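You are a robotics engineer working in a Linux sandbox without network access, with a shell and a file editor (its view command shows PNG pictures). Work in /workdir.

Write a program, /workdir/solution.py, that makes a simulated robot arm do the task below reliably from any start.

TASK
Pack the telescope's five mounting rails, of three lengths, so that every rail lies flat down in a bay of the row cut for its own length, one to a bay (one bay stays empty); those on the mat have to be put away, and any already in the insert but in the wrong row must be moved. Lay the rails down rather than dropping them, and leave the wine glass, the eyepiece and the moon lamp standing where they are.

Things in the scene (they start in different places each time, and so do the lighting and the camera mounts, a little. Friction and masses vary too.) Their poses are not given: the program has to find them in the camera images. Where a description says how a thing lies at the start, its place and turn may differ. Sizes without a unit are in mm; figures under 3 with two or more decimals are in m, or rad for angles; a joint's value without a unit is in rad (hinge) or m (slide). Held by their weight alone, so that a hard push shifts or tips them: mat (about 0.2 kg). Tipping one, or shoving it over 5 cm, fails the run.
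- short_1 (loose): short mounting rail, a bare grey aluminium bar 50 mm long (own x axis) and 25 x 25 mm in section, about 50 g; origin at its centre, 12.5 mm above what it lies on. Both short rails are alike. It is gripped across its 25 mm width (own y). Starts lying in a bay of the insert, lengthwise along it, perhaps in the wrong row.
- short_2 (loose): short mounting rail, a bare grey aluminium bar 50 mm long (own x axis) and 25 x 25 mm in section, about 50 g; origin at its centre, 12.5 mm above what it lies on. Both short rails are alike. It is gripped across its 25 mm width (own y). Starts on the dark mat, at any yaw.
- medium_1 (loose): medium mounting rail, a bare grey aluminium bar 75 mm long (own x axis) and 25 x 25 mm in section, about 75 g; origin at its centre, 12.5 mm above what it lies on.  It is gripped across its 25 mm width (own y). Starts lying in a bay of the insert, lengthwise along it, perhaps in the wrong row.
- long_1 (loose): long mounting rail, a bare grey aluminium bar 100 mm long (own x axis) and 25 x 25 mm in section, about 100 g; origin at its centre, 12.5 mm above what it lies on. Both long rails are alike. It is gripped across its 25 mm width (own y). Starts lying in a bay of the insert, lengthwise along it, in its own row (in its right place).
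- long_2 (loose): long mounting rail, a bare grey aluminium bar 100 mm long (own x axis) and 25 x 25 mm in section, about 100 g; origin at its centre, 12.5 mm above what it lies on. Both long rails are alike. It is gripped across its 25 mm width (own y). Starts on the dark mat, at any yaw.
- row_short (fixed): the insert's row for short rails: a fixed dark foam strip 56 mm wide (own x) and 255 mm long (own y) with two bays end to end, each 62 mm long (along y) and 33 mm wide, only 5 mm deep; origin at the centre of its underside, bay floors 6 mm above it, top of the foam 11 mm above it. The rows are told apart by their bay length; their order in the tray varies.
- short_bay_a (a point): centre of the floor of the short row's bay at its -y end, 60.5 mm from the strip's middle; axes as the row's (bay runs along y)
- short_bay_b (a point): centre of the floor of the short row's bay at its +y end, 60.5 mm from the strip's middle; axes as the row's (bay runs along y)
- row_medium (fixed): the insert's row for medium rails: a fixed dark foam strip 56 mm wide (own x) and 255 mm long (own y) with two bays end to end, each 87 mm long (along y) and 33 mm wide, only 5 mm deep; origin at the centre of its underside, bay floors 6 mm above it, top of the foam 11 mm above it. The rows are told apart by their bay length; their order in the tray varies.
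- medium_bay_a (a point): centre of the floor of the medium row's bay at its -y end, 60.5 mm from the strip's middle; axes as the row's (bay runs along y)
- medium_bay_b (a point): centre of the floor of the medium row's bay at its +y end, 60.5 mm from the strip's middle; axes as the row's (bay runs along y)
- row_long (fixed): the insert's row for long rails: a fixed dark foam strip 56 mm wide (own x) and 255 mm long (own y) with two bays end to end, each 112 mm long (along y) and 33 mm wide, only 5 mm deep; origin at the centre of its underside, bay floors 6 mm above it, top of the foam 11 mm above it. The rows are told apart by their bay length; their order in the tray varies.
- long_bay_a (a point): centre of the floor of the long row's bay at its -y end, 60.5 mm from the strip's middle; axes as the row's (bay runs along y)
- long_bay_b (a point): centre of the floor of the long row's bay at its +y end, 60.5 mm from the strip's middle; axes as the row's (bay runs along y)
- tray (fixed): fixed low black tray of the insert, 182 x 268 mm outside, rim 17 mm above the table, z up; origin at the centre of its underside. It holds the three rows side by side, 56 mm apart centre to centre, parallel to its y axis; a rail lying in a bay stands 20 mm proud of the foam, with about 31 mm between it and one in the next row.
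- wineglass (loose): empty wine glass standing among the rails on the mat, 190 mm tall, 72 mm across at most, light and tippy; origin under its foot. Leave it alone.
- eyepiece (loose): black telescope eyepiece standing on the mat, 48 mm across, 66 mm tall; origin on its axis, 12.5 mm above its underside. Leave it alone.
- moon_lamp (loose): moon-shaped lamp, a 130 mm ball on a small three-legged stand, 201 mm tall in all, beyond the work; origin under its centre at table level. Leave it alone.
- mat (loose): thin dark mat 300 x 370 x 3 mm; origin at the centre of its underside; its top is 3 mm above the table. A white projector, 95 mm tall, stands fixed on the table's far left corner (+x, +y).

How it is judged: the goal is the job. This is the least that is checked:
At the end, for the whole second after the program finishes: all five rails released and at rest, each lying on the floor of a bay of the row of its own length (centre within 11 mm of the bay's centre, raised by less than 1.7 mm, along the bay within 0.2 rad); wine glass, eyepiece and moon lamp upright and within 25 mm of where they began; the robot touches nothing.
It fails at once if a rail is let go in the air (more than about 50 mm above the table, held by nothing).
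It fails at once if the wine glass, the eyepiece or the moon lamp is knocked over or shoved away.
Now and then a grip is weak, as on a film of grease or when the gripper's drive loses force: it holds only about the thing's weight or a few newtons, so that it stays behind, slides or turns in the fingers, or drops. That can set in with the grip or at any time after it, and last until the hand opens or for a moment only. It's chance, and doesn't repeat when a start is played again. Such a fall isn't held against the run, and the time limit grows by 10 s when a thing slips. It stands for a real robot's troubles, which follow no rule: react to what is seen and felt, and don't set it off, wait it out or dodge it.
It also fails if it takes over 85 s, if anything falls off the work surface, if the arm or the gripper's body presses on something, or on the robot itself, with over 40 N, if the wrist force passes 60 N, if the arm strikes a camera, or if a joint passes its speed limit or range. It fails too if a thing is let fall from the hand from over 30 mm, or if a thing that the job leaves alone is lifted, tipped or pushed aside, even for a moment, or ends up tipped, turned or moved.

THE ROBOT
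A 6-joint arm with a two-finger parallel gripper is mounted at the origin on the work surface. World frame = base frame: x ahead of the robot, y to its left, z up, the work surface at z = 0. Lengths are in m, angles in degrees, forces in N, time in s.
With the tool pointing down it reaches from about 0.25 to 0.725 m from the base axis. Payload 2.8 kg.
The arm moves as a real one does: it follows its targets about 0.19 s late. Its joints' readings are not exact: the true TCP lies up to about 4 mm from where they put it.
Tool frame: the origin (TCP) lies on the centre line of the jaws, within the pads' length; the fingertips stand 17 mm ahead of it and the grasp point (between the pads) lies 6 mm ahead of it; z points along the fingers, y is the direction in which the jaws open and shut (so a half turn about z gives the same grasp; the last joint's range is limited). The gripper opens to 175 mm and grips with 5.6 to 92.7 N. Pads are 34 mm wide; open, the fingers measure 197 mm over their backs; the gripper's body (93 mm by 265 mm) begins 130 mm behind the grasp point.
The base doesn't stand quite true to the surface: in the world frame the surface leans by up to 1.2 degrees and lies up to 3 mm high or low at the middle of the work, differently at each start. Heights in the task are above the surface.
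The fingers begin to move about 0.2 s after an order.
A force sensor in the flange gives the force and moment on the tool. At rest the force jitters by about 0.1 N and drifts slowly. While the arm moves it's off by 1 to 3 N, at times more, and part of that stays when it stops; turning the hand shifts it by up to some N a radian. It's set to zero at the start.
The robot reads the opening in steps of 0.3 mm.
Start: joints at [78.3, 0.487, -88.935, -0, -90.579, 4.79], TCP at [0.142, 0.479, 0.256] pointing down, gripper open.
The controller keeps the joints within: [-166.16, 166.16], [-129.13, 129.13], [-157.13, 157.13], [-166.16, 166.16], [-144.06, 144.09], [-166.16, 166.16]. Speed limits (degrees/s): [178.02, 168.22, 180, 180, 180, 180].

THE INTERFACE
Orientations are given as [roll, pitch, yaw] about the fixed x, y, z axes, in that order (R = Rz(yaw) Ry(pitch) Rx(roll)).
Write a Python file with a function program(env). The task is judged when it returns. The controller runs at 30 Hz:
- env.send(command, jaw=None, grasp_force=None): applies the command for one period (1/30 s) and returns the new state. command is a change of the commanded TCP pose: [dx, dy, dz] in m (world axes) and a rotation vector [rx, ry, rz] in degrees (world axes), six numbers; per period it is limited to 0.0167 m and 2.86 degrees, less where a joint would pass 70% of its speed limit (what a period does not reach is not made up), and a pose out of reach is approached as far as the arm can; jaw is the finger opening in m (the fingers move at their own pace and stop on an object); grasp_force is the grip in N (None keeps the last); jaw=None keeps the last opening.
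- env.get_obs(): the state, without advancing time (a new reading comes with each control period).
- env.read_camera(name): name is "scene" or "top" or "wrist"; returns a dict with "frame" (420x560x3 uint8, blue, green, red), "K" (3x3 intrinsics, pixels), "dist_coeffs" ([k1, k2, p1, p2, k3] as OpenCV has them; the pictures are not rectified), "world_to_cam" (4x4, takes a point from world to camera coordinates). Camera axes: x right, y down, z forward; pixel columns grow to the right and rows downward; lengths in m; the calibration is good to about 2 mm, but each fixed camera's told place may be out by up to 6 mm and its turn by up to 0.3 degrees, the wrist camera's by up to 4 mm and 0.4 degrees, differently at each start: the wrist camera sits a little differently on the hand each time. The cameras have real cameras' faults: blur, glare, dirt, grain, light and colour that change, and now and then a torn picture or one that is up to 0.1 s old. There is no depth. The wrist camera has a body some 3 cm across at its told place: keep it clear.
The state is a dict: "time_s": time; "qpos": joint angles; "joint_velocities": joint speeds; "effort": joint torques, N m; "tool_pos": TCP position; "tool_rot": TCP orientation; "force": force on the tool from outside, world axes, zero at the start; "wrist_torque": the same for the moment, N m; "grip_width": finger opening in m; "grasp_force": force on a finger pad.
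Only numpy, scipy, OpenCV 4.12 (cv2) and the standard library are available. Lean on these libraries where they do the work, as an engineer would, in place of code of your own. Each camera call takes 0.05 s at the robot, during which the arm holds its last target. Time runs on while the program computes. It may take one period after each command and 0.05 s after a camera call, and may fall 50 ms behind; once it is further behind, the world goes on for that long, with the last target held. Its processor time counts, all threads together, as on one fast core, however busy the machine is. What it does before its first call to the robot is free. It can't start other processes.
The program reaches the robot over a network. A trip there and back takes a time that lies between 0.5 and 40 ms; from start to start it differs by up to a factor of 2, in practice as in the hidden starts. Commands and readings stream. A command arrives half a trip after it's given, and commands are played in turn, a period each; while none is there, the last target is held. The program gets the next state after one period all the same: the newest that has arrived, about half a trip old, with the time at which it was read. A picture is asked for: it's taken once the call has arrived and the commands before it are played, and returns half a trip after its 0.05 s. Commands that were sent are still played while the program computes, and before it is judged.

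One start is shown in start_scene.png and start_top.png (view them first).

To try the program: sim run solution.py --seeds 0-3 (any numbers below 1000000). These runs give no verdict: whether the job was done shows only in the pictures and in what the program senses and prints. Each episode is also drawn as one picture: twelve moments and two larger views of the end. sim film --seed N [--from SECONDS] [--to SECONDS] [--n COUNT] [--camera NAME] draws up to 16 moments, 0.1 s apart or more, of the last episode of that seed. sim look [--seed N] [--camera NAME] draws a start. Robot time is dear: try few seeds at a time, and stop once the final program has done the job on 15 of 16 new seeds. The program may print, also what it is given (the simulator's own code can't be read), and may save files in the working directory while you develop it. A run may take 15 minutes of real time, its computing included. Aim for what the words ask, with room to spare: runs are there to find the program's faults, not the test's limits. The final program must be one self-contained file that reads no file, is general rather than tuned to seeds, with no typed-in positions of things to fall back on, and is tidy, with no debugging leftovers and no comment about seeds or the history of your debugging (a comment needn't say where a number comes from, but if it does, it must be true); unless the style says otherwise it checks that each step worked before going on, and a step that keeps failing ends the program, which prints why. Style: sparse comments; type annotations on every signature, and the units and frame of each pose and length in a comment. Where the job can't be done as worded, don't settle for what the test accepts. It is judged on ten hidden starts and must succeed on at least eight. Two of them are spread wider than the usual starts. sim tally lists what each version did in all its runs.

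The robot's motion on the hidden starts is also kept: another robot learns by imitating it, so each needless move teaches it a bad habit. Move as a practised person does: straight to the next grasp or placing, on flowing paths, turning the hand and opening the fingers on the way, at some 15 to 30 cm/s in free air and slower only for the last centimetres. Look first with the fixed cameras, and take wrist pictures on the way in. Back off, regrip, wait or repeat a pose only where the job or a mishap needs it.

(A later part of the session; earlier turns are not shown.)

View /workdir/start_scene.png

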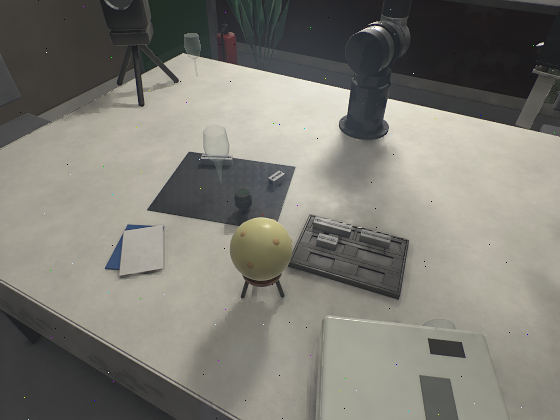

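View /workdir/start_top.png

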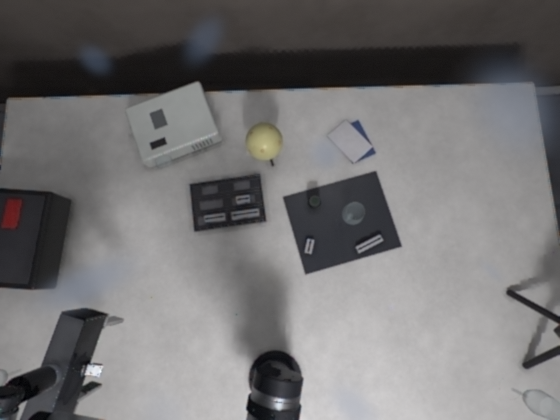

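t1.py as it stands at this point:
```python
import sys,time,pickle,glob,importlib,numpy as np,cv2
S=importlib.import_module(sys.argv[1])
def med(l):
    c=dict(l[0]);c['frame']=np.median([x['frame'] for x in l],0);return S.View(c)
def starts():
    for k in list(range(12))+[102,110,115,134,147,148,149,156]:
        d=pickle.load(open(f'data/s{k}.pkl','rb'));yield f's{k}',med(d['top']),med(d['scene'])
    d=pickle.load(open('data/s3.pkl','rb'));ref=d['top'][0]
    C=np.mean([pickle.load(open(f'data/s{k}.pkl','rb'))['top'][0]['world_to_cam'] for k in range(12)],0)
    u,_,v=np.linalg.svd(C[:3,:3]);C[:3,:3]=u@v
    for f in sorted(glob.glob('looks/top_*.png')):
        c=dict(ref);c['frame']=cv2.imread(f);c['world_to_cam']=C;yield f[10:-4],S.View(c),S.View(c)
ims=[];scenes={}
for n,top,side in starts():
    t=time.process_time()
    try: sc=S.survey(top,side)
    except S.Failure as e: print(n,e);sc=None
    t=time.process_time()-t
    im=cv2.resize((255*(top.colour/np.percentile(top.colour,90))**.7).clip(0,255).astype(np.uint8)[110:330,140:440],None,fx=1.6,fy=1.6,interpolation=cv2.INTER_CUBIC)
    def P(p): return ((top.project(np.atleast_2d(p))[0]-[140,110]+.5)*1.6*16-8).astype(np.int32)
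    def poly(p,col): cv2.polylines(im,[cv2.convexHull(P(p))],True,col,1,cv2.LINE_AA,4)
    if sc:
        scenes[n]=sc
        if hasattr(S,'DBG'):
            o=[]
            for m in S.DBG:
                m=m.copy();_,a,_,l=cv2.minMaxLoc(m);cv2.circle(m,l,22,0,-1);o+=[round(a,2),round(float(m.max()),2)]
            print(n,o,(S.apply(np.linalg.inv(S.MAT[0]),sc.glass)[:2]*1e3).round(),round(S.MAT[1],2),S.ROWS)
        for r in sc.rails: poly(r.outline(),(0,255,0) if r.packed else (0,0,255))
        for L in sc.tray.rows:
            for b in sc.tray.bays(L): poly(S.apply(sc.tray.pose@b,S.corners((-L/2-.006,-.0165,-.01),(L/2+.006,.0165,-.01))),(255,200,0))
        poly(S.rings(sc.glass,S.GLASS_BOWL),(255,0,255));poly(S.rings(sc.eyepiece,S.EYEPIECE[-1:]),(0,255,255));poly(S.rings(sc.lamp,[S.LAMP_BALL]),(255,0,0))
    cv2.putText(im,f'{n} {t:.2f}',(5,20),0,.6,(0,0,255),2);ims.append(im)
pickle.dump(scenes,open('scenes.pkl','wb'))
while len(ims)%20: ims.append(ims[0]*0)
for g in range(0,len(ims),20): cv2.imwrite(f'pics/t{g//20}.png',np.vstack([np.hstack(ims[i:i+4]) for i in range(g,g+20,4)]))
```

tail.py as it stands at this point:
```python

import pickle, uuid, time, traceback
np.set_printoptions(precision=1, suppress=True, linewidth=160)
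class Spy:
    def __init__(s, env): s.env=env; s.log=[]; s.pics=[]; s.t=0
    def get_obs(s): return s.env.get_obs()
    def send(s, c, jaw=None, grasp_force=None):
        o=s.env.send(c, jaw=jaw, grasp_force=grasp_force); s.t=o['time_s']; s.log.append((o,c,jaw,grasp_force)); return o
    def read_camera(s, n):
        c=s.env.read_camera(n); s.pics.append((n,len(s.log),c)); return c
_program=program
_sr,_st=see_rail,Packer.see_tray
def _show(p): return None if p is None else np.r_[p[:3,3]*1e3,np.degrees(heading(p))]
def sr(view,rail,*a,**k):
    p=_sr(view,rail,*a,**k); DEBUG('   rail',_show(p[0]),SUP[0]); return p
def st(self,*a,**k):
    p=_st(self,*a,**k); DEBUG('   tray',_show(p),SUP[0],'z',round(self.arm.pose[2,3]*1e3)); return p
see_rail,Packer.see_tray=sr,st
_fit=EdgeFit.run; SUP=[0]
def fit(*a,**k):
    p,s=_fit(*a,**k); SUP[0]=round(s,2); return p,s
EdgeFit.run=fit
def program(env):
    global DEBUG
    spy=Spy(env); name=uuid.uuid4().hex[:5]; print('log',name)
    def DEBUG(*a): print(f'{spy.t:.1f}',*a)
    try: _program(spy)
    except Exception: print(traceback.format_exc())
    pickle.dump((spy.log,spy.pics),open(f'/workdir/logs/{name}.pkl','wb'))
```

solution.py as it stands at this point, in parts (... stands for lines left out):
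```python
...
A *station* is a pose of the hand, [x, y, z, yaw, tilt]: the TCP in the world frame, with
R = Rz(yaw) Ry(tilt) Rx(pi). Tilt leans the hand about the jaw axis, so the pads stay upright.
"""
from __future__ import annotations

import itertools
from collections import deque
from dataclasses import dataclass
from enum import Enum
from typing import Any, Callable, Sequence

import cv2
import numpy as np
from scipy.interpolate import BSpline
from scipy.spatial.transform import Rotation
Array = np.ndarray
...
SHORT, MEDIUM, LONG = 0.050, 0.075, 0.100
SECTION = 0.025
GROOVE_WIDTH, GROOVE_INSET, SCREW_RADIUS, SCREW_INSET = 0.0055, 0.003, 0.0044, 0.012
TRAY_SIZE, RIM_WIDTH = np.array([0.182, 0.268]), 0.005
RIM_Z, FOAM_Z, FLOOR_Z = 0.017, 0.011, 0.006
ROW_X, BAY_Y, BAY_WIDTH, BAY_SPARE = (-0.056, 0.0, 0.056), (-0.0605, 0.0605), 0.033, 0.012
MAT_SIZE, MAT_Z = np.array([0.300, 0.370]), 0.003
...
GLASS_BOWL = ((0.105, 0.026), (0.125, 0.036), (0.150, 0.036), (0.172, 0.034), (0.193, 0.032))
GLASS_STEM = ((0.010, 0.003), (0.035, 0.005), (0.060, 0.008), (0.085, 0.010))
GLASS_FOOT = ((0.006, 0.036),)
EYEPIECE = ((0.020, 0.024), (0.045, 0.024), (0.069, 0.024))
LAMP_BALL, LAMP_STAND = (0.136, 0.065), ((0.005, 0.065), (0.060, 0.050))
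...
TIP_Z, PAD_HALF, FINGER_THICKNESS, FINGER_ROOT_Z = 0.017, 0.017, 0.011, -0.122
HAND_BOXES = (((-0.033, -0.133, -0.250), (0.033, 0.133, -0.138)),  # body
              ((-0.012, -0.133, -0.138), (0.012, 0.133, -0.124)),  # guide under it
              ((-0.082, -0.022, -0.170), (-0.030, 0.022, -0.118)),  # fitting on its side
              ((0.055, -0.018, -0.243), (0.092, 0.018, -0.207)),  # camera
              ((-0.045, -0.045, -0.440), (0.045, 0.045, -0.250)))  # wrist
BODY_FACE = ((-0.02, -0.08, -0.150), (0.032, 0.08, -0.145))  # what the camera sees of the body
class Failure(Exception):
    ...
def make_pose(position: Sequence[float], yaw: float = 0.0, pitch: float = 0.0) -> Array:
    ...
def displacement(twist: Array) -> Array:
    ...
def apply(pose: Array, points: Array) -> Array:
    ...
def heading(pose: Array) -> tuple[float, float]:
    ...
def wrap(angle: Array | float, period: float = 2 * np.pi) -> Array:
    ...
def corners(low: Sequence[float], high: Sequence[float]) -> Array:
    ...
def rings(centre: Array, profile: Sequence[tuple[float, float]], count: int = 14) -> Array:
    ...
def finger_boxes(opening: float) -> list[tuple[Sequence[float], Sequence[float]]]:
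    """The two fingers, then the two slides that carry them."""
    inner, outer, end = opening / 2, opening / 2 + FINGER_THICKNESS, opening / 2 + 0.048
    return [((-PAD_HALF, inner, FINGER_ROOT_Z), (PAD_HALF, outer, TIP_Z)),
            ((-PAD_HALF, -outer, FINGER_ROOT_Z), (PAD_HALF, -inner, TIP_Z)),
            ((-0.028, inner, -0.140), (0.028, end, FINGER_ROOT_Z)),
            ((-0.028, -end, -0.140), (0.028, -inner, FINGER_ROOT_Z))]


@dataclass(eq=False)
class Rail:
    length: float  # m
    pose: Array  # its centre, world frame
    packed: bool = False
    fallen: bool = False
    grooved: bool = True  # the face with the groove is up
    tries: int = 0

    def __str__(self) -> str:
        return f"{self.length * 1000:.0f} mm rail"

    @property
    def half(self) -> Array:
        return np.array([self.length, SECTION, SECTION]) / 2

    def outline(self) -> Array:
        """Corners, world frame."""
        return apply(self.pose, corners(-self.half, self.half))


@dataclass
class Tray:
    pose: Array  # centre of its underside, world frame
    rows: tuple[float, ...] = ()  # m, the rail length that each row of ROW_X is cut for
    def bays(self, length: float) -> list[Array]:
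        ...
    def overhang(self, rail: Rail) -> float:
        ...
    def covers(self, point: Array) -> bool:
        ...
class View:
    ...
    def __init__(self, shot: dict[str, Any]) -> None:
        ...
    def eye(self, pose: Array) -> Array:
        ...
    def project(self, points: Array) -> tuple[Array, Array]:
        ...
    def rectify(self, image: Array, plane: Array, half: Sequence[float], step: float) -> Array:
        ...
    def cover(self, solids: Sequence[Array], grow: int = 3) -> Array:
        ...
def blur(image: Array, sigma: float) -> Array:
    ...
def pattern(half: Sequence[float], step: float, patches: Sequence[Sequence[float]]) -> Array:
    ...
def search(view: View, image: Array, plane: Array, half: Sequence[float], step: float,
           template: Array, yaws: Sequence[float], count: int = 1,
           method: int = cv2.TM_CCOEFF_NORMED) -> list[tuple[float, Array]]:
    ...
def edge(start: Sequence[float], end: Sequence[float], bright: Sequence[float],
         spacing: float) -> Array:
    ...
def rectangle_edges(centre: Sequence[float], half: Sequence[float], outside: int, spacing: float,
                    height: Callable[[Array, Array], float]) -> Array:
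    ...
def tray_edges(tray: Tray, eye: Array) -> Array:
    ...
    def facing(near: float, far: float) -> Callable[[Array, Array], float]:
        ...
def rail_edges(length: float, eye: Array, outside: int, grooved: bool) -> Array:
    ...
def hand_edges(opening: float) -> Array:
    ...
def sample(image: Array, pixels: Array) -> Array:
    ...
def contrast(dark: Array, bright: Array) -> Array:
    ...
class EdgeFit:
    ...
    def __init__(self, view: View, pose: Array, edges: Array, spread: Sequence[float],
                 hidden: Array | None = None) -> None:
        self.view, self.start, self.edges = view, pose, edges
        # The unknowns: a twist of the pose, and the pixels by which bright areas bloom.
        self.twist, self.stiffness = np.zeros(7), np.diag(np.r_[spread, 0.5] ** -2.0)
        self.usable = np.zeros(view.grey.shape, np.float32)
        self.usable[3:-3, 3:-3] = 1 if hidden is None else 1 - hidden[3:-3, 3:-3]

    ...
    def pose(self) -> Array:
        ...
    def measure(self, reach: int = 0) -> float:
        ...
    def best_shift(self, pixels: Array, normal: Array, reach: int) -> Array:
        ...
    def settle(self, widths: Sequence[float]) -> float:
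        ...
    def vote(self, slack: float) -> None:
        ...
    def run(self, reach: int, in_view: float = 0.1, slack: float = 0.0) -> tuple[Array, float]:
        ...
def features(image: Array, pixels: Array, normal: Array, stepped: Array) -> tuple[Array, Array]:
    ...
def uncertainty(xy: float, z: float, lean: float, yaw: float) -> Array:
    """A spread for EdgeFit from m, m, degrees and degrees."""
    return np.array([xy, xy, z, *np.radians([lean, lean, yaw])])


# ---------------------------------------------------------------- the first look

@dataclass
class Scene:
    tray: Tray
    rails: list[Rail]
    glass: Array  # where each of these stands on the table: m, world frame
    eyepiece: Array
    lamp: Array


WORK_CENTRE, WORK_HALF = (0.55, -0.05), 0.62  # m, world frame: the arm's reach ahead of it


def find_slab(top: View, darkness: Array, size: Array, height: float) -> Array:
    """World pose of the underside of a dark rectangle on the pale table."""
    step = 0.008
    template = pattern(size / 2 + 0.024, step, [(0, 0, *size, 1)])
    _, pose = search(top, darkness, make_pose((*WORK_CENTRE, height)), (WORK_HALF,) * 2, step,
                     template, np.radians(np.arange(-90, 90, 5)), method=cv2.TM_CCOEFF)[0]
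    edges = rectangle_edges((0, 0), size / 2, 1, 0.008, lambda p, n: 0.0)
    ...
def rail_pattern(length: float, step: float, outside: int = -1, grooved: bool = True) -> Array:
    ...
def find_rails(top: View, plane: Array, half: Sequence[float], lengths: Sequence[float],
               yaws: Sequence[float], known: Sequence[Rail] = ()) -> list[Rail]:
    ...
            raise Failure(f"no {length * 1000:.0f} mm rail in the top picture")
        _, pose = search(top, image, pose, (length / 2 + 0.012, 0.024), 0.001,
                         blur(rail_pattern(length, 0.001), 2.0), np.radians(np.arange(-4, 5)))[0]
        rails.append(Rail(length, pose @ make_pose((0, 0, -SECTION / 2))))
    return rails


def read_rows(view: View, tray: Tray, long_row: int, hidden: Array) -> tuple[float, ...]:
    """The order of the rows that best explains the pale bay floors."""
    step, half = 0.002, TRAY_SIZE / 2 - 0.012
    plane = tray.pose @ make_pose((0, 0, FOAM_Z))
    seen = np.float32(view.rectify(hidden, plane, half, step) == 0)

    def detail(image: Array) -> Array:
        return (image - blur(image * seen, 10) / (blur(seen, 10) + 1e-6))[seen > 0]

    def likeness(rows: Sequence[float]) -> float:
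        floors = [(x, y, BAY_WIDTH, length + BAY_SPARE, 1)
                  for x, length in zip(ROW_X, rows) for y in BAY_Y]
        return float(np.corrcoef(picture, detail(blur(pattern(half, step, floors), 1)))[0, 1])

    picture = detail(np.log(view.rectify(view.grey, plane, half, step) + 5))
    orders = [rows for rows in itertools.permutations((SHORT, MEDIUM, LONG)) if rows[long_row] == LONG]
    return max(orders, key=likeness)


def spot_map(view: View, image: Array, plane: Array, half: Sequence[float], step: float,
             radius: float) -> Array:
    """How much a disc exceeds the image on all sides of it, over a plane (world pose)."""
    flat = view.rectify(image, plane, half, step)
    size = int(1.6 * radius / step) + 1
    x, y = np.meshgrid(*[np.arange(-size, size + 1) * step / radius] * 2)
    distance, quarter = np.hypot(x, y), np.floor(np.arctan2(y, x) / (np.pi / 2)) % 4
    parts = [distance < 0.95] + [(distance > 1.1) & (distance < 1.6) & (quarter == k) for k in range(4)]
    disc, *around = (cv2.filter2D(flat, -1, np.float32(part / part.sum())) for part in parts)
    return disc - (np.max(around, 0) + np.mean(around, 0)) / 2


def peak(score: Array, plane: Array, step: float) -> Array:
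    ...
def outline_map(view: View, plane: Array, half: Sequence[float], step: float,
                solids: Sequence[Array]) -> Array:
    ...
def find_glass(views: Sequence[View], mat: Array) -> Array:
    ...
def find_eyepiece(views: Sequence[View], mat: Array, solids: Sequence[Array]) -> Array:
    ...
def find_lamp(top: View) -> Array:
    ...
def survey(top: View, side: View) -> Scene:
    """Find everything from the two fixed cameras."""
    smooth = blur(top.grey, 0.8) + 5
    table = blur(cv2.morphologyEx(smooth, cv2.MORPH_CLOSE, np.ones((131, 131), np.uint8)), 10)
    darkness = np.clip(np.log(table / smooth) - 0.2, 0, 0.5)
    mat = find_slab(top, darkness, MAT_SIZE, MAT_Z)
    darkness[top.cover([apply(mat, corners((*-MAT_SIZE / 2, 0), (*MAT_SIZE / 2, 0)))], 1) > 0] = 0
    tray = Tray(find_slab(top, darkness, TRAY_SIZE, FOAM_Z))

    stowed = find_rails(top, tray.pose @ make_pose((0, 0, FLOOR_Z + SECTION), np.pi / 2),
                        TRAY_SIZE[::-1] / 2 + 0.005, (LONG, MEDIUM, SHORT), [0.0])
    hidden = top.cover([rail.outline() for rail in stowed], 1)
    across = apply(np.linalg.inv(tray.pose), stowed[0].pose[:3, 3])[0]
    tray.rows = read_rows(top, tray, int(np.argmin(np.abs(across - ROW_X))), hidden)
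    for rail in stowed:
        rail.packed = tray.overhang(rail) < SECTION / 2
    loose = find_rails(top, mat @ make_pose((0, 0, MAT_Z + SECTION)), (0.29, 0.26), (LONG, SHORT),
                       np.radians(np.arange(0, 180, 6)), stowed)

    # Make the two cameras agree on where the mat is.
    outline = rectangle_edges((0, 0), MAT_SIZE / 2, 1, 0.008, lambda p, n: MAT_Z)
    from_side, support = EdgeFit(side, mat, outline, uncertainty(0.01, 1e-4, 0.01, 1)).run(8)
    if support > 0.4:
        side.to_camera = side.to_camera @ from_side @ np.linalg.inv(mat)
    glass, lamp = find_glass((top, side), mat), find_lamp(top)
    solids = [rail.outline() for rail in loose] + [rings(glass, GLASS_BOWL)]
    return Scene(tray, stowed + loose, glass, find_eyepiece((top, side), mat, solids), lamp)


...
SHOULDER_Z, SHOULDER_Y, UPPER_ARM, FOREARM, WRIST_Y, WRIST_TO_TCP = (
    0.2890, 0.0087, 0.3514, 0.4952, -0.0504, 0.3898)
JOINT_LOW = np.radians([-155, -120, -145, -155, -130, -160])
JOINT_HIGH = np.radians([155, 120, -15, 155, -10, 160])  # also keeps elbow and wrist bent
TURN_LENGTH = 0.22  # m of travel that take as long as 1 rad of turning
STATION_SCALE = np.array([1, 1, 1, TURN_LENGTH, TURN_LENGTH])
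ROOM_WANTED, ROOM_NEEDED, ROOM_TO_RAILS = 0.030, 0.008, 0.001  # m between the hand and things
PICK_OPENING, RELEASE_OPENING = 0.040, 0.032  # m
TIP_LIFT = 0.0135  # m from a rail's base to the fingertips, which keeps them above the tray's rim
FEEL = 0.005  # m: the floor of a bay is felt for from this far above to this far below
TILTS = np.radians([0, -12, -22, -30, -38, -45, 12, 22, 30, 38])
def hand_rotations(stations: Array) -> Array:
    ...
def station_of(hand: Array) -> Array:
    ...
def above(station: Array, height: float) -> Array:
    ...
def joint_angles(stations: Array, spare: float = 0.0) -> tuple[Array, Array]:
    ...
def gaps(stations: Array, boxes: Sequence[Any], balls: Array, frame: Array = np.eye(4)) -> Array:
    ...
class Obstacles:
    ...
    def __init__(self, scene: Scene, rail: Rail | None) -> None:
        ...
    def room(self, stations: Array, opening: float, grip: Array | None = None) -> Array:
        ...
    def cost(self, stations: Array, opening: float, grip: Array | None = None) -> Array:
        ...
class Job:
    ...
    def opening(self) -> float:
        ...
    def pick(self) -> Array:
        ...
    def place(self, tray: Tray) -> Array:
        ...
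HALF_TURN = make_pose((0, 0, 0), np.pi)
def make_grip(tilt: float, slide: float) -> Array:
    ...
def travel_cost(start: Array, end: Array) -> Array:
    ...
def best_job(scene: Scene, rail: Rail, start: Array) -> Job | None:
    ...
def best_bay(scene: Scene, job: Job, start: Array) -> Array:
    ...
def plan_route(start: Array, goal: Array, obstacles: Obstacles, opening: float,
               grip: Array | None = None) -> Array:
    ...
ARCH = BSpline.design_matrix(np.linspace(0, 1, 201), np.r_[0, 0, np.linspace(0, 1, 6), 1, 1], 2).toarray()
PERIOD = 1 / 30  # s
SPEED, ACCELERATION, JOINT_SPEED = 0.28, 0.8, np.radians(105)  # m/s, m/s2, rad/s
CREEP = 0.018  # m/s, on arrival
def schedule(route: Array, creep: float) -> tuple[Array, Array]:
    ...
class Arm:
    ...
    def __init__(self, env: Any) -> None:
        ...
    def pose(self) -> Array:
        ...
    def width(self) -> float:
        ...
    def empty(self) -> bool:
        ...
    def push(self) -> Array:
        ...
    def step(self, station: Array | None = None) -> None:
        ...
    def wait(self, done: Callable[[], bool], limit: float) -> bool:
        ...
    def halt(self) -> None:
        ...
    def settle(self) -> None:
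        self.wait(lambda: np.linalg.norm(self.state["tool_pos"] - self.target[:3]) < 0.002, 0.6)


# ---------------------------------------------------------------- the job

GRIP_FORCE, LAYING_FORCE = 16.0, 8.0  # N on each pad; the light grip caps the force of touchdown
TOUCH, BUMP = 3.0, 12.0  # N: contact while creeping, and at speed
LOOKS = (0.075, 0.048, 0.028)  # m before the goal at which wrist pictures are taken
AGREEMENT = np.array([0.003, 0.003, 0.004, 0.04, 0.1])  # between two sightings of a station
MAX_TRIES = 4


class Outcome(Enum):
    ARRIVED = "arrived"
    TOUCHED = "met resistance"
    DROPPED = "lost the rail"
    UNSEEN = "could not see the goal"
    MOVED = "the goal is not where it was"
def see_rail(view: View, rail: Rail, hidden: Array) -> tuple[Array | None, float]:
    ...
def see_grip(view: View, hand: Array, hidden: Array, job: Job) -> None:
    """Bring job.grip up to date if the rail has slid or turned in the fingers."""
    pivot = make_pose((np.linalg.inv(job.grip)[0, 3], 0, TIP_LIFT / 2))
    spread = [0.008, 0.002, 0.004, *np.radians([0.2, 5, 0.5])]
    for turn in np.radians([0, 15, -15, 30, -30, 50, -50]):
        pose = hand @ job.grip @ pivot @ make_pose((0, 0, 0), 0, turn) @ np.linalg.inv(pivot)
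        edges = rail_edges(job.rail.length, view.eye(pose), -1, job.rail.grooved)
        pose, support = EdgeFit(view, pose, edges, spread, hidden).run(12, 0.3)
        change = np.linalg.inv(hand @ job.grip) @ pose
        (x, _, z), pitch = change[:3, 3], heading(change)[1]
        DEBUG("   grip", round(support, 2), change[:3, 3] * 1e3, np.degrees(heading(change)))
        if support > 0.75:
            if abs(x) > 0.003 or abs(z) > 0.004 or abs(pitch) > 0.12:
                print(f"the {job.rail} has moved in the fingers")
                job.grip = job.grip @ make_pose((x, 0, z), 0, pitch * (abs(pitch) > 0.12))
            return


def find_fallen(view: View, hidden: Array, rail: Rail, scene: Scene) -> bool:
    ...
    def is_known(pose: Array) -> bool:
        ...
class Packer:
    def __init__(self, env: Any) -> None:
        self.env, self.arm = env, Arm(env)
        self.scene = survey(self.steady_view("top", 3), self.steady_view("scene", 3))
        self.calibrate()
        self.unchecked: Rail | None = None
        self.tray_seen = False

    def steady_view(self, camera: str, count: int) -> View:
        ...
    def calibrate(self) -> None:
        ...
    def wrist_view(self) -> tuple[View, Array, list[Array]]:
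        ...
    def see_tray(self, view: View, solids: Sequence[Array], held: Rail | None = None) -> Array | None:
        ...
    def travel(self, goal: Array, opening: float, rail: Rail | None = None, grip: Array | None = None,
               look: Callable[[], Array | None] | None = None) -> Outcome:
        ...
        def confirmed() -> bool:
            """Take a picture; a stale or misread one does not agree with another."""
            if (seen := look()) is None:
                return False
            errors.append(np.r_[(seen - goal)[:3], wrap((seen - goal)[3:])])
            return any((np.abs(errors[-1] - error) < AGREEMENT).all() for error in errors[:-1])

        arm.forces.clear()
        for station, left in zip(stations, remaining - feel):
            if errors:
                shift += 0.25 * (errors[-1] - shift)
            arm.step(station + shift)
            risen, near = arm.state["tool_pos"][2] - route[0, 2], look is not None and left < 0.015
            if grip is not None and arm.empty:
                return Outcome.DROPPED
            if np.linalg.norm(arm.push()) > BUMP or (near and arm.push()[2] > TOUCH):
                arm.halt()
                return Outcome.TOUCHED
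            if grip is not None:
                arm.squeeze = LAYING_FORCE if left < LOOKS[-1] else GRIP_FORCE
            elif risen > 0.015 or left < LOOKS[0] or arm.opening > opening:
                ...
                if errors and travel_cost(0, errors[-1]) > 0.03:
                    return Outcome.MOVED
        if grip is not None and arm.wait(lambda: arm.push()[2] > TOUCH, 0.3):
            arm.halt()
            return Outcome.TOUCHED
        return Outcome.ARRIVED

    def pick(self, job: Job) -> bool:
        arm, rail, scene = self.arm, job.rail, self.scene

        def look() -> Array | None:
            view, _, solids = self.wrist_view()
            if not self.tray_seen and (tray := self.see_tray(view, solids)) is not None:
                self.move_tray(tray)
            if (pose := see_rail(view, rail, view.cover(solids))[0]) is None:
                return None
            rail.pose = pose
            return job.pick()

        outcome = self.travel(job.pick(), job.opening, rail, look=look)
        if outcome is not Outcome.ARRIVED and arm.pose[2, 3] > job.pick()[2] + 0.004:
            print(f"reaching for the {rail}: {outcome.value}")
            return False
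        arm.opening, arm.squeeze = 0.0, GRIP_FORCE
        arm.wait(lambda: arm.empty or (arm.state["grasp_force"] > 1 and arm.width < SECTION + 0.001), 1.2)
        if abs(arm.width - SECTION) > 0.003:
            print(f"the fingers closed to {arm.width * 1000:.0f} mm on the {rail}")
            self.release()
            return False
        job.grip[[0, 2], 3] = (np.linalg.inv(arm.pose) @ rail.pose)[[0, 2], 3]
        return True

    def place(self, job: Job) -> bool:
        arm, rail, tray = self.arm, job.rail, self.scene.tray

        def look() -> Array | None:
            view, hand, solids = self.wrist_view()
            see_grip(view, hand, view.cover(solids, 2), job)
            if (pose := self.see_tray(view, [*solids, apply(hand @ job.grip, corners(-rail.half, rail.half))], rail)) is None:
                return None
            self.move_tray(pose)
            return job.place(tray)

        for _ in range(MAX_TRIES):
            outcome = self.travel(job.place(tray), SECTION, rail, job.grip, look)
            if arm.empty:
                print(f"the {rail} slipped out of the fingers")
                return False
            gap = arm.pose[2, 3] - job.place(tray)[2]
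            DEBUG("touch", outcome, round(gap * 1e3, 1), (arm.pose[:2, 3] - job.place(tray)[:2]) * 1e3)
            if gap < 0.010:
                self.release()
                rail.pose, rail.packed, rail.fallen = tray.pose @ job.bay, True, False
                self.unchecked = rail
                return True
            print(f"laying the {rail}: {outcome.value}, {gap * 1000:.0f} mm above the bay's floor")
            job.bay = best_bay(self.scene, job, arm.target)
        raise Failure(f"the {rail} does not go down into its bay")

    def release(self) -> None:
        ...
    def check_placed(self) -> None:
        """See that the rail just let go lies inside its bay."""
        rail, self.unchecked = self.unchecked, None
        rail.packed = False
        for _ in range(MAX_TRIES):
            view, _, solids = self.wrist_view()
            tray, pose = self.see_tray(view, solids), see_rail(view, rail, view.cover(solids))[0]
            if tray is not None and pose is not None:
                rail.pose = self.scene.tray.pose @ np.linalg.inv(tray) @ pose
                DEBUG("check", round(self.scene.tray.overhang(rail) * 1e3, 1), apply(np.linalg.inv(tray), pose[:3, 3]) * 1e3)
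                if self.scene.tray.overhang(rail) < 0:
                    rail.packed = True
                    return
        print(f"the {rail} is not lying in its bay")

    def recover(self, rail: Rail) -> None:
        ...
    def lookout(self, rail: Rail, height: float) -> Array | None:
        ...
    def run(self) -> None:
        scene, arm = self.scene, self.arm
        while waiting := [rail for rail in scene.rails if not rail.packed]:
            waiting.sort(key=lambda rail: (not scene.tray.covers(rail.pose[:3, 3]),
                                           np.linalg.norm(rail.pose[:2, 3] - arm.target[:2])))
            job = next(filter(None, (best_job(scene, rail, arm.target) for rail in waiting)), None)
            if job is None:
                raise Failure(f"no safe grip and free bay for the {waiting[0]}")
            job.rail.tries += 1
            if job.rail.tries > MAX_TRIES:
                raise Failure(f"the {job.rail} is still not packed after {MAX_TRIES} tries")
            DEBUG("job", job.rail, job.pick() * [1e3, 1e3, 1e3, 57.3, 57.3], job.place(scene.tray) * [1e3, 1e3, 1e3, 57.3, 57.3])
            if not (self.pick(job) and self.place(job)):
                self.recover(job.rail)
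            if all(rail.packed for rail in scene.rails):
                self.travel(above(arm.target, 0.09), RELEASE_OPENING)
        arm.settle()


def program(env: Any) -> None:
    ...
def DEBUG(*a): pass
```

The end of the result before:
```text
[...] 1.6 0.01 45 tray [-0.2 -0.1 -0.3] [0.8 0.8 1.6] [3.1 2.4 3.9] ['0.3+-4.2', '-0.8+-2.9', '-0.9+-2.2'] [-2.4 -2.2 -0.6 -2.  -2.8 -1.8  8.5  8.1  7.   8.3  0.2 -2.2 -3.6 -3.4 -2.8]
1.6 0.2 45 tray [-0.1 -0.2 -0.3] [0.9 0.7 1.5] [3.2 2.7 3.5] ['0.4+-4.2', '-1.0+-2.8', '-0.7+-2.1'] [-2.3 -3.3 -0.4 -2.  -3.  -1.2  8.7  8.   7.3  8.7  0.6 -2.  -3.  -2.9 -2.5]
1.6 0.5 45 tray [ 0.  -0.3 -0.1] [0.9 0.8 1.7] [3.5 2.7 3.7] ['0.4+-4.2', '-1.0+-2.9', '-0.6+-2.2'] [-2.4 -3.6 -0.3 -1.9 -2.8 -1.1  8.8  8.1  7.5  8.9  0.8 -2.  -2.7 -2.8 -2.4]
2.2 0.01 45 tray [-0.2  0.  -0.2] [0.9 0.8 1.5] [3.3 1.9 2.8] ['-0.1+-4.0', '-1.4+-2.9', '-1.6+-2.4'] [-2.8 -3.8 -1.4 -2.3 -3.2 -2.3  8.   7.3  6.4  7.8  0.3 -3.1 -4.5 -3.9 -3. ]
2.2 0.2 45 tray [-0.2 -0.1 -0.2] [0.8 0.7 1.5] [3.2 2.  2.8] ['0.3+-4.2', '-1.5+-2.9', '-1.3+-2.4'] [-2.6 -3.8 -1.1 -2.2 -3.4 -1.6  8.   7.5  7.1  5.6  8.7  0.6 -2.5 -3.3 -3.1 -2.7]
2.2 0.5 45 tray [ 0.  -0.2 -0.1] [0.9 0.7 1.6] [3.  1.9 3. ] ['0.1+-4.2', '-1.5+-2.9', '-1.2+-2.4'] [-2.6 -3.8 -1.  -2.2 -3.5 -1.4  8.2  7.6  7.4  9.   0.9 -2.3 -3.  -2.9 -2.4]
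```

```bash
cd /workdir; python3 - <<'E'
s=open('/workdir/solution.py').read()
s=s.replace("np.r_[spread, 0.5]","np.r_[spread, 0.25]")
a=s.index('def read_rows');b=s.index('def spot_map')
s=s[:a]+'''def read_rows(view: View, pose: Array, long_row: int, hidden: Array) -> Tray:
    """The order of the rows, and the place near pose (world), that best explain the pale bay floors."""
    step, half, slack = 0.001, TRAY_SIZE / 2 - 0.014, 0.008
    plane = pose @ make_pose((0, 0, (FLOOR_Z + FOAM_Z) / 2))
    seen = np.float32(view.rectify(hidden, plane, half, step) == 0)
    picture = np.log(view.rectify(view.grey, plane, half, step) + 5)
    picture -= blur(picture * seen, 20) / (blur(seen, 20) + 1e-6)
    options = []
    for rows in itertools.permutations((SHORT, MEDIUM, LONG)):
        if rows[long_row] == LONG:
            floors = pattern(half + slack, step, [(x, y, BAY_WIDTH, length + BAY_SPARE, 1)
                                                  for x, length in zip(ROW_X, rows) for y in BAY_Y])
            score = cv2.matchTemplate(blur(floors, 2) - blur(floors, 20), picture,
                                      cv2.TM_CCORR_NORMED, mask=seen)
            _, best, _, place = cv2.minMaxLoc(score)
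            options.append((best, Tray(pose @ make_pose((*(slack - step * np.array(place)), 0)), rows)))
    DEBUG("rows", sorted(round(o[0], 2) for o in options), (np.linalg.inv(pose) @ max(options, key=lambda o: o[0])[1].pose)[:2, 3] * 1e3)
    return max(options, key=lambda option: option[0])[1]


'''+s[b:]
a=s.index('    tray = Tray(find_slab');b=s.index('    for rail in stowed:')
s=s[:a]+'''    slab = find_slab(top, darkness, TRAY_SIZE, FOAM_Z)

    stowed = find_rails(top, slab @ make_pose((0, 0, FLOOR_Z + SECTION), np.pi / 2),
                        TRAY_SIZE[::-1] / 2 + 0.005, (LONG, MEDIUM, SHORT), [0.0])
    long_row = np.argmin(np.abs(apply(np.linalg.inv(slab), stowed[0].pose[:3, 3])[0] - ROW_X))
    tray = read_rows(top, slab, int(long_row), top.cover([rail.outline() for rail in stowed], 1))
'''+s[b:]
s=s.replace("rows: tuple[float, ...] = ()  #","rows: tuple[float, ...]  #")
s=s.replace('''    lamp: Array

''','''    lamp: Array

    def shift(self, by: Array, tray_side: bool, mat_side: bool) -> None:
        """Move things by a correction (m, world axes) that was measured near them."""
        for rail in self.rails:
            if tray_side if self.tray.covers(rail.pose[:3, 3]) else mat_side:
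                rail.pose = make_pose(by) @ rail.pose
        if tray_side:
            self.tray.pose, self.lamp = make_pose(by) @ self.tray.pose, self.lamp + by
        if mat_side:
            self.glass, self.eyepiece = self.glass + by, self.eyepiece + by

''',1)
s=s.replace("        self.tray_seen = False\n","        self.tray_slack = WIDE_SLACK\n")
s=s.replace("LOOKS = (0.075, 0.048, 0.028)","LOOKS = (0.050, 0.028)")
s=s.replace("MAX_TRIES = 4\n","WIDE_SLACK, SLACK = 0.012, 0.007  # m that the tray may be off, before and after a close look\nMAX_TRIES = 4\n")
s=s.replace("elif risen > 0.015 or left < LOOKS[0] or","elif risen > 0.015 or left < 2 * LOOKS[0] or")
a=s.index('    def pick(self, job');b=s.index('        arm.opening, arm.squeeze = 0.0')
s=s[:a]+'''    def pick(self, job: Job) -> bool:
        arm, rail, scene = self.arm, job.rail, self.scene
        expected, sightings = replace(rail), []

        def look() -> Array | None:
            view, _, solids = self.wrist_view()
            if (pose := see_rail(view, expected, view.cover(solids))[0]) is None:
                return None
            sightings.append(pose)
            return replace(job, rail=replace(rail, pose=pose)).pick()

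        outcome = self.travel(job.pick(), job.opening, rail, look=look)
        if outcome is Outcome.ARRIVED and not rail.tries:  # the fixed cameras err alike nearby
            in_tray, first = scene.tray.covers(rail.pose[:3, 3]), self.tray_slack == WIDE_SLACK
            scene.shift(sightings[-1][:3, 3] - rail.pose[:3, 3], first, first or not in_tray)
            self.tray_slack = SLACK if in_tray else self.tray_slack
        rail.pose, rail.tries = [rail.pose, *sightings][-1], rail.tries + 1
        if outcome is not Outcome.ARRIVED and arm.pose[2, 3] > job.pick()[2] + 0.004:
            print(f"reaching for the {rail}: {outcome.value}")
            return False
'''+s[b:]
a=s.index('    def place(self, job');b=s.index('            if arm.empty:\n                print')
s=s[:a]+'''    def place(self, job: Job) -> bool:
        arm, rail, tray, sightings = self.arm, job.rail, self.scene.tray, []

        def look() -> Array | None:
            view, hand, solids = self.wrist_view()
            see_grip(view, hand, view.cover(solids, 2), job)
            held = replace(rail, pose=hand @ job.grip).outline()
            if (pose := self.see_tray(view, [*solids, held], rail)) is None:
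                return None
            sightings.append(pose)
            return job.place(replace(tray, pose=pose))

        for _ in range(MAX_TRIES):
            outcome = self.travel(job.place(tray), SECTION, rail, job.grip, look)
            if outcome in (Outcome.ARRIVED, Outcome.TOUCHED) and sightings:
                self.scene.shift(sightings[-1][:3, 3] - tray.pose[:3, 3], True, False)
                tray.pose, self.tray_slack = sightings[-1], SLACK
'''+s[b:]
s=s.replace("            job.rail.tries += 1\n            if job.rail.tries > MAX_TRIES:","            if job.rail.tries == MAX_TRIES:")
s=s.replace("from dataclasses import dataclass","from dataclasses import dataclass, replace")
s=s.replace("if self.scene.tray.overhang(rail) < 0:","if self.scene.tray.overhang(rail) < -0.001:")
s=s.replace("abs(x) > 0.003 or abs(z) > 0.004 or abs(pitch) > 0.12","abs(x) > 0.003 or abs(z) > 0.006 or abs(pitch) > 0.14").replace("(abs(pitch) > 0.12))","(abs(pitch) > 0.14))")
open('/workdir/solution.py','w').write(s)
t=open('t1.py').read()
t=t.replace("    t=time.process_time()\n    try","    S.DEBUG=lambda *a:print(n,*a,end='; ')\n    t=time.process_time()\n    try").replace("import sys,","import numpy as np;np.set_printoptions(precision=0,suppress=True)\nimport sys,")
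open('t1.py','w').write(t)
t=open('tail.py').read()
t=t.replace("def st(self,*a,**k):\n    p=_st(self,*a,**k);","SET=[]\nimport copy\ndef st(self,*a,**k):\n    p=_st(self,*a,**k);")
open('tail.py','w').write(t)
E
export OMP_NUM_THREADS=1 OPENBLAS_NUM_THREADS=1; python3 t1.py solution; echo; cat solution.py tail.py > dbg.py; sim run dbg.py --seeds 0-2
```

```text
s0 rows [0.62, 0.78] [-1.  2.]; s1 rows [0.76, 0.91] [1. 1.]; s2 rows [0.7, 0.83] [5. 6.]; s3 rows [0.73, 0.88] [0. 0.]; s4 rows [0.74, 0.91] [1. 0.]; s5 rows [0.73, 0.91] [1. 1.]; s6 rows [0.73, 0.89] [ 0. -0.]; s7 rows [0.77, 0.93] [-1.  0.]; s8 rows [0.69, 0.87] [ 0. -0.]; s9 rows [0.71, 0.87] [2. 1.]; s10 rows [0.72, 0.91] [0. 1.]; s11 rows [0.75, 0.89] [-1.  0.]; s102 rows [0.74, 0.9] [1. 1.]; s110 rows [0.78, 0.93] [1. 1.]; s115 rows [0.68, 0.9] [-1.  1.]; s134 rows [0.7, 0.85] [ 1. -1.]; s147 rows [0.72, 0.87] [ 1. -1.]; s148 rows [0.71, 0.85] [ 3. -1.]; s149 rows [0.71, 0.88] [1. 2.]; s156 rows [0.77, 0.93] [0. 1.]; 100 rows [0.71, 0.9] [1. 1.]; 101 rows [0.68, 0.9] [-0. -0.]; 102 rows [0.73, 0.9] [0. 1.]; 103 rows [0.66, 0.86] [0. 2.]; 104 rows [0.75, 0.93] [0. 2.]; 105 rows [0.68, 0.84] [-0.  2.]; 106 rows [0.74, 0.89] [1. 3.]; 107 rows [0.67, 0.92] [2. 1.]; 108 rows [0.67, 0.88] [ 0. -0.]; 109 rows [0.75, 0.92] [1. 0.]; 110 rows [0.78, 0.93] [1. 1.]; 111 rows [0.67, 0.88] [-2. -1.]; 112 rows [0.67, 0.85] [-0.  2.]; 113 rows [0.69, 0.89] [1. 0.]; 114 rows [0.75, 0.88] [4. 1.]; 115 rows [0.66, 0.88] [-0.  1.]; 116 rows [0.68, 0.86] [1. 2.]; 117 rows [0.64, 0.85] [ 2. -0.]; 118 rows [0.71, 0.88] [-1.  2.]; 119 rows [0.72, 0.94] [-0.  2.]; 120 rows [0.78, 0.91] [1. 0.]; 121 rows [0.67, 0.89] [-1.  1.]; 122 rows [0.64, 0.8] [1. 2.]; 123 rows [0.67, 0.8] [3. 1.]; 124 rows [0.73, 0.9] [0. 1.]; 125 rows [0.67, 0.85] [0. 1.]; 126 rows [0.74, 0.92] [1. 0.]; 127 rows [0.73, 0.93] [0. 1.]; 128 rows [0.7, 0.9] [1. 1.]; 129 rows [0.72, 0.92] [ 0. -1.]; 130 rows [0.71, 0.87] [1. 1.]; 131 rows [0.7, 0.93] [-0.  1.];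 132 rows [0.68, 0.81] [1. 0.]; 133 rows [0.74, 0.88] [1. 1.]; 134 rows [0.69, 0.84] [ 1. -1.]; 135 rows [0.71, 0.87] [-0.  0.]; 136 rows [0.72, 0.93] [1. 1.]; 137 rows [0.6, 0.8] [ 0. -0.]; 138 rows [0.72, 0.9] [3. 3.]; 139 rows [0.69, 0.87] [-1.  1.]; 140 rows [0.67, 0.84] [2. 0.]; 141 rows [0.69, 0.86] [-1.  1.]; 142 rows [0.7, 0.9] [1. 0.]; 143 rows [0.71, 0.89] [0. 3.]; 144 rows [0.64, 0.79] [-1.  2.]; 145 rows [0.71, 0.92] [0. 1.]; 146 rows [0.65, 0.81] [0. 2.]; 147 rows [0.72, 0.86] [ 1. -1.]; 148 rows [0.71, 0.85] [ 3. -1.]; 149 rows [0.71, 0.87] [1. 2.]; 150 rows [0.69, 0.9] [-0.  1.]; 151 rows [0.72, 0.86] [0. 4.]; 152 rows [0.7, 0.91] [0. 0.]; 153 rows [0.65, 0.85] [-1. -1.]; 154 rows [0.73, 0.89] [0. 2.]; 155 rows [0.73, 0.89] [2. 1.]; 156 rows [0.77, 0.92] [0. 1.]; 157 rows [0.71, 0.92] [1. 1.]; 158 rows [0.72, 0.86] [1. 1.]; 159 rows [0.72, 0.91] [-1.  1.]; 
seed 0: ran (40.51 s, 0.42 s of it while the program computed)
  peaks (forces smoothed over 0.04 s; joint_speed as a share of its limit): {'wrist_N': 14.95, 'joint_speed': 0.35}
  printed:
    log 174d1
    0.0 rows [0.62, 0.78] [-1.  2.]
    0.0 job 50 mm rail [515.3  87.6  36.5  72.   -0. ] [569.4  71.1  36.5  73.   -0. ]
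    3.1    rail [507.7  87.1  23.3  73.4  -0. ] 1.0
    3.3    rail [506.8  86.4  19.6  73.8  -0. ] 0.97
    5.6    grip 1.0 [-0.9 -0.3  0.9] [0.1 0.3]
    5.6    tray [578.8 129.7   1.  -16.6  -0. ] 0.69 z 114
    5.8    grip 0.95 [-1.  -0.3  1.1] [0.  0.5]
    5.8    tray [578.5 130.    2.6 -16.5  -0. ] 0.59 z 84
    7.1 touch Outcome.TOUCHED -1.9 [0.2 0.5]
    7.4 job 75 mm rail [648.8 177.   42.3  73.   12. ] [542.  203.9  42.3  73.5  12. ]
    7.9    tray [579.  129.5   3.3 -16.5  -0. ] 0.59 z 63
    7.9    rail [562.   73.1  28.7  74.    0.1] 1.0
    7.9 check -3.5 [ -0.3 -58.9  25.4]
    8.8    rail [648.3 173.9  22.   73.5  -0. ] 0.98
    9.1    rail [648.7 174.6  24.1  73.7  -0. ] 0.98
    11.4    grip 0.93 [ 0.1 -0.2  1. ] [ 0.  -0.6]
    11.4    tray [579.  128.7   2.8 -16.4   0. ] 0.62 z 119
    11.7    grip 0.93 [ 0.5 -0.3  1.8] [ 0.1 -1.1]
    11.7    tray [578.6 129.3   3.2 -16.4  -0. ] 0.75 z 89
    12.7 touch Outcome.TOUCHED 2.5 [-0.   0.6]
    13.0 job 50 mm rail [ 429.  -179.4   37.8   -5.9  -12. ] [595.7 187.4  42.9  73.6 -12. ]
    13.5    tray [579.1 129.    4.7 -16.5  -0. ] 0.7 z 71
    13.5    rail [541.8 203.1  23.2  73.3  -0.1] 1.0
    13.5 check -3.1 [-56.8  60.5  18.5]
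    15.6    rail [ 434.6 -177.5   13.1  173.6    0. ] 1.0
    15.9    rail [ 434.4 -177.5   14.2  174.2    0. ] 1.0
    19.4    grip 0.95 [ 0.   0.3 -0.7] [0.  0.5]
    19.4    tray [578.7 130.3   3.9 -16.6   0. ] 0.68 z 113
    19.7    grip 0.98 [ 0.   0.3 -0.9] [0.  0.4]
    19.7    tray [580.2 131.6   3.2 -16.4  -0. ] 0.74 z 90
    20.6 touch Outcome.TOUCHED 4.8 [0.4 0.3]
    20.9 job 100 mm rail [ 600.8 -234.    35.4   27.1   12. ] [651.  173.8  42.8  73.6  12. ]
    21.5    tray [581.6 130.    3.  -16.6   0. ] 0.6 z 74
    21.5    rail [ 598.   189.2   28.7 -106.1   -0. ] 0.84
    21.5 check -2.6 [-1.2 61.4 25.8]
    23.4    rail [ 603.2 -231.7   13.9   27.4   -0.1] 0.97
    23.7    rail [ 603.  -232.    14.    27.7   -0.1] 1.0
    the 100 mm rail slipped out of the fingers
    25.6    rail [ 607.7 -228.7   18.9   27.4    9.5] 0.9
    25.6    rail [ 607.9 -228.7   19.3   27.3    8.8] 0.88
    25.6    rail [ 603.2 -231.1   16.    27.3   -1.4] 1.0
    25.6    rail [ 607.5 -228.9   18.3   27.4    9.9] 0.91
    25.6    rail [ 607.8 -228.7   19.1   27.3    9.2] 0.88
    25.6    rail [ 607.9 -228.6   19.3   27.3    8.7] 0.88
    25.6    rail None 0.72
    25.6    rail None 0.59
    25.6    rail None 0.29
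    25.6    rail None 0.28
    25.6 found [ 607.7 -228.7   18.9] [27.4  9.5] True
    25.6    rail None 0.0
    25.6    rail None 0.0
    25.6    rail None 0.0
    25.6    rail None 0.0
    25.6 job 100 mm rail [ 610.8 -227.1   39.7   27.3   21.5] [651.  173.8  42.8  73.6  12. ]
    26.7    rail [ 609.9 -227.3   19.8   27.2    9.9] 0.91
    27.0    rail [ 609.5 -227.7   18.4   27.3    9.7] 0.89
    30.4    grip 0.79 [ 2.2 -0.2  1.1] [ 0.2 -1.4]
    30.4    tray [577.2 130.    3.8 -16.7   0. ] 0.62 z 113
    30.7    grip 0.81 [ 1.7 -0.2  1. ] [ 0.2 -0.3]
    30.7    tray [577.2 129.9   4.  -16.6   0. ] 0.72 z 87
    31.5 touch Outcome.TOUCHED 7.1 [1.  1.9]
    32.3    tray [577.6 129.9   4.6 -16.6   0. ] 0.6 z 75
    32.3    rail [646.6 164.9  24.8  73.3  -0.1] 1.0
    32.3 check 1.3 [56.1 53.3 20.2]
    32.3    tray [577.5 129.9   4.4 -16.6   0. ] 0.55 z 75
    32.3    rail [646.7 165.5  25.8  73.2  -0.3] 1.0
    32.3 check 0.7 [56.2 53.9 21.4]
    32.3    tray [577.5 129.8   4.7 -16.5   0. ] 0.58 z 75
    32.3    rail [646.7 165.8  26.2  73.2  -0.4] 1.0
    32.3 check 0.5 [56.2 54.1 21.5]
    32.3    tray [577.5 129.9   4.6 -16.5   0. ] 0.57 z 75
    32.3    rail [646.8 166.   26.7  73.2  -0.5] 1.0
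    32.3 check 0.3 [56.2 54.3 22.1]
    the 100 mm rail is not lying in its bay
    33.3 job 100 mm rail [646.6 165.8  47.3  73.1  11.5] [648.2 171.9  43.7  73.4  12. ]
    33.8    rail [646.6 166.   25.9  73.2  -0.6] 1.0
    34.1    rail [646.9 166.3  27.4  73.1  -0.6] 0.98
    36.2    grip 0.94 [ 0.8 -0.2  1.5] [ 0.  -1.4]
    36.2    tray [577.5 130.1   4.5 -16.5   0. ] 0.56 z 117
    36.5    grip 0.96 [ 0.8 -0.1  1.6] [-0.  -1.5]
    36.5    tray [577.4 130.    4.7 -16.6   0. ] 0.58 z 87
    37.5 touch Outcome.TOUCHED 4.2 [0.4 0.1]
    38.2    tray [577.7 129.9   5.1 -16.6   0. ] 0.6 z 73
    38.2    rail [648.4 170.6  23.8  73.3  -0.2] 1.0
    38.2 check -3.7 [56.2 59.2 18.7]
    all five rails lie in bays of their own rows
seed 1: ran (30.5 s, 0.2 s of it while the program computed)
  peaks (forces smoothed over 0.04 s; joint_speed as a share of its limit): {'wrist_N': 17.83, 'joint_speed': 0.43}
  printed:
    log 4d030
    0.0 rows [0.76, 0.91] [1. 1.]
    0.0 job 50 mm rail [438.8 361.5  36.5 104.3  -0. ] [389.1 334.9  36.5 105.3  -0. ]
    2.4    rail [441.5 351.6  21.5 105.5  -0. ] 0.97
    2.7    rail [441.8 351.1  21.4 105.7  -0. ] 0.92
    4.9    grip 0.98 [-0.  -0.   0.3] [ 0.  -0.7]
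    4.9    tray [458.9 281.9   1.8  15.7   0. ] 0.61 z 117
    5.2    grip 1.0 [-0.1 -0.   0.2] [-0.  -0.9]
    5.2    tray [461.2 282.7   2.8  15.7   0. ] 0.7 z 85
    6.4 touch Outcome.TOUCHED 0.5 [-0.1  0.4]
    6.6 job 100 mm rail [629.4 -98.6  36.4  34.9   0. ] [444.8 340.9  39.2 105.7   0. ]
    7.1    tray [461.1 282.4   2.8  15.5   0. ] 0.66 z 64
    7.1    rail [390.9 326.   21.2 105.8  -0. ] 1.0
    7.1 check -3.9 [-56.   60.9  18.4]
    9.4    rail [633.6 -96.7  13.3  38.1  -0.1] 0.76
    9.7    rail [632.6 -95.9  13.6  35.5  -0. ] 1.0
    9.7    rail [632.7 -95.8  13.9  35.4  -0. ] 1.0
    13.5    grip 1.0 [-0.6  0.1 -1.4] [0.1 0.2]
    13.5    tray [460.4 282.7   1.8  15.8   0. ] 0.77 z 109
    13.8    grip 1.0 [-0.5  0.1 -1.2] [0.1 0.2]
    13.8    tray [460.6 282.7   2.   15.7   0. ] 0.79 z 84
    14.8 touch Outcome.TOUCHED 3.9 [0.1 0.2]
    15.0 job 50 mm rail [ 539.3 -369.8   31.9   52.9   -0. ] [423.1 209.3  38.5 105.8   0. ]
    15.5    tray [460.5 282.9   1.6  15.7  -0. ] 0.77 z 67
    15.5    rail [444.7 340.6  26.6 105.9   0.1] 0.98
    15.5 check -3.4 [ 0.5 59.8 25. ]
    18.5    rail [ 540.1 -371.    13.6   52.9   -0. ] 1.0
    18.8    rail [ 540.  -371.    14.    52.7   -0. ] 1.0
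    23.0    grip 0.47 [ 6.2  0.3 -2.6] [0.1 0.5]
    23.0    grip 0.86 [-3.3  0.   2.4] [ 0.  15.2]
    the 50 mm rail has moved in the fingers
    23.0    tray [461.2 283.5   2.1  15.5   0. ] 0.64 z 109
    23.0 touch Outcome.MOVED 67.7 [ -3.1 -17.2]
    laying the 50 mm rail: the goal is not where it was, 68 mm above the bay's floor
    24.0    grip 0.46 [ 7.5  0.2 -0.4] [0. 1.]
    24.0    grip 0.98 [-2.   0.  -0.6] [ 0.1 15.2]
    the 50 mm rail has moved in the fingers
    24.0    tray [460.9 283.7   1.3  15.6   0. ] 0.61 z 121
    24.0 touch Outcome.MOVED 77.3 [ 4.  -6.4]
    laying the 50 mm rail: the goal is not where it was, 77 mm above the bay's floor
    25.0    grip 0.53 [ 5.9  0.2 -0.8] [0.1 3. ]
    25.0    grip 0.57 [ 6.4  0.2 -0.2] [ 0.  19.9]
    25.0    grip 0.75 [ 4.   0.1 -0.6] [  0.  -19.6]
    25.0    grip 0.44 [ 3.  -0.1 -3.7] [-0.1 28.4]
    25.0    grip 0.84 [5.1 0.  2.8] [ -0.  -31.6]
    the 50 mm rail has moved in the fingers
    25.0    tray [461.  285.6   1.7  15.6   0. ] 0.69 z 116
    25.0 touch Outcome.MOVED 78.6 [  8.7 -23.6]
    laying the 50 mm rail: the goal is not where it was, 79 mm above the bay's floor
    26.1    grip 1.0 [ 0.3  0.  -0.6] [-0.  -1.3]
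    26.1    tray [461.1 283.1   2.2  15.6   0. ] 0.7 z 116
    26.4    grip 1.0 [ 0.2  0.  -0.4] [-0.  -1.1]
    26.4    tray [461.5 281.7   2.3  15.6   0. ] 0.63 z 84
    27.4 touch Outcome.TOUCHED 3.8 [0.2 0.3]
    28.2    tray [461.5 282.1   2.9  15.5  -0. ] 0.59 z 65
    28.2    rail [424.7 207.1  19.7 105.9  -0. ] 1.0
    28.2 check -3.4 [-55.5 -62.4  16.8]
    all five rails lie in bays of their own rows
seed 2: ran (25.75 s, 0.46 s of it while the program computed)
  peaks (forces smoothed over 0.04 s; joint_speed as a share of its limit): {'wrist_N': 16.9, 'joint_speed': 0.54}
  printed:
    log b00fe
    0.0 rows [0.73, 0.88] [0. 0.]
    0.0 job 50 mm rail [512.  193.1  36.5  75.9  -0. ] [563.3 167.8  36.5  75.9  -0. ]
    2.9    rail [501.7 191.   20.4  75.8  -0. ] 1.0
    3.1    rail [501.6 190.2  19.2  76.3  -0. ] 1.0
    5.3    grip 1.0 [-0.3 -0.   0.3] [ 0.  -0.5]
    5.3    tray [539.9 111.3   1.6 -13.8  -0. ] 0.77 z 113
    5.6    grip 1.0 [-0.2  0.   0.6] [ 0.  -0.5]
    5.6    tray [539.8 111.1   1.9 -13.8  -0. ] 0.74 z 83
    7.0 touch Outcome.TOUCHED -3.3 [0.4 0.2]
    7.3 job 100 mm rail [ 534.8 -172.1   34.2   68.1   -0. ] [499.9 183.3  38.4  76.2  -0. ]
    7.8    tray [539.9 111.    2.3 -13.7  -0. ] 0.72 z 58
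    7.8    rail [554.7 169.6  18.5  75.9  -0. ] 1.0
    7.8 check -3.3 [ 0.5 60.5 16.2]
    9.4    rail [ 539.  -168.6    7.4   68.5   -0.1] 1.0
    9.6    rail [ 539.  -168.5    9.2   68.6   -0. ] 1.0
    12.7    grip 1.0 [-0.6  0.  -0.2] [-0.1 -0.2]
    12.7    tray [539.9 109.6   2.3 -13.8  -0. ] 0.58 z 108
    13.0    grip 1.0 [-0.4  0.   0.2] [-0.  -0.7]
    13.0    tray [540.5 110.6   2.5 -13.8  -0. ] 0.69 z 85
    14.2 touch Outcome.TOUCHED 0.6 [0.1 0.1]
    14.4 job 50 mm rail [ 620.9 -220.4   34.1  -29.   -38. ] [ 528.9   63.5   45.9 -103.8  -38. ]
    15.2    tray [540.1 110.8   3.1 -13.9  -0. ] 0.72 z 64
    15.2    rail [500.4 182.1  19.9  76.2  -0. ] 1.0
    15.2 check -3.6 [-55.8  59.6  16.8]
    17.6    rail [ 632.9 -226.5    8.2  150.8   -0. ] 0.99
    17.9    rail [ 632.7 -226.5    8.5  151.3   -0. ] 1.0
    21.2    grip 1.0 [0.1 0.1 0.5] [-0. -1.]
    21.2    tray [539.6 112.1   1.6 -13.9  -0. ] 0.72 z 109
    21.5    grip 1.0 [0.1 0.1 0.4] [-0.  -1.2]
    21.5    tray [539.2 111.6   1.5 -13.7   0. ] 0.82 z 91
    22.7 touch Outcome.TOUCHED -0.5 [ 0.1 -0.1]
    23.4    tray [539.1 111.8   0.8 -13.6  -0. ] 0.61 z 68
    23.4    rail [525.2  52.8  20.6  76.3  -0. ] 0.99
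    23.4 check -3.6 [  0.3 -60.6  19.8]
    all five rails lie in bays of their own rows
seed 0 drawn, picture: /workdir/pics/film_28_0.png
seed 1 drawn, picture: /workdir/pics/film_28_1.png
seed 2 drawn, picture: /workdir/pics/film_28_2.png
3 run
```

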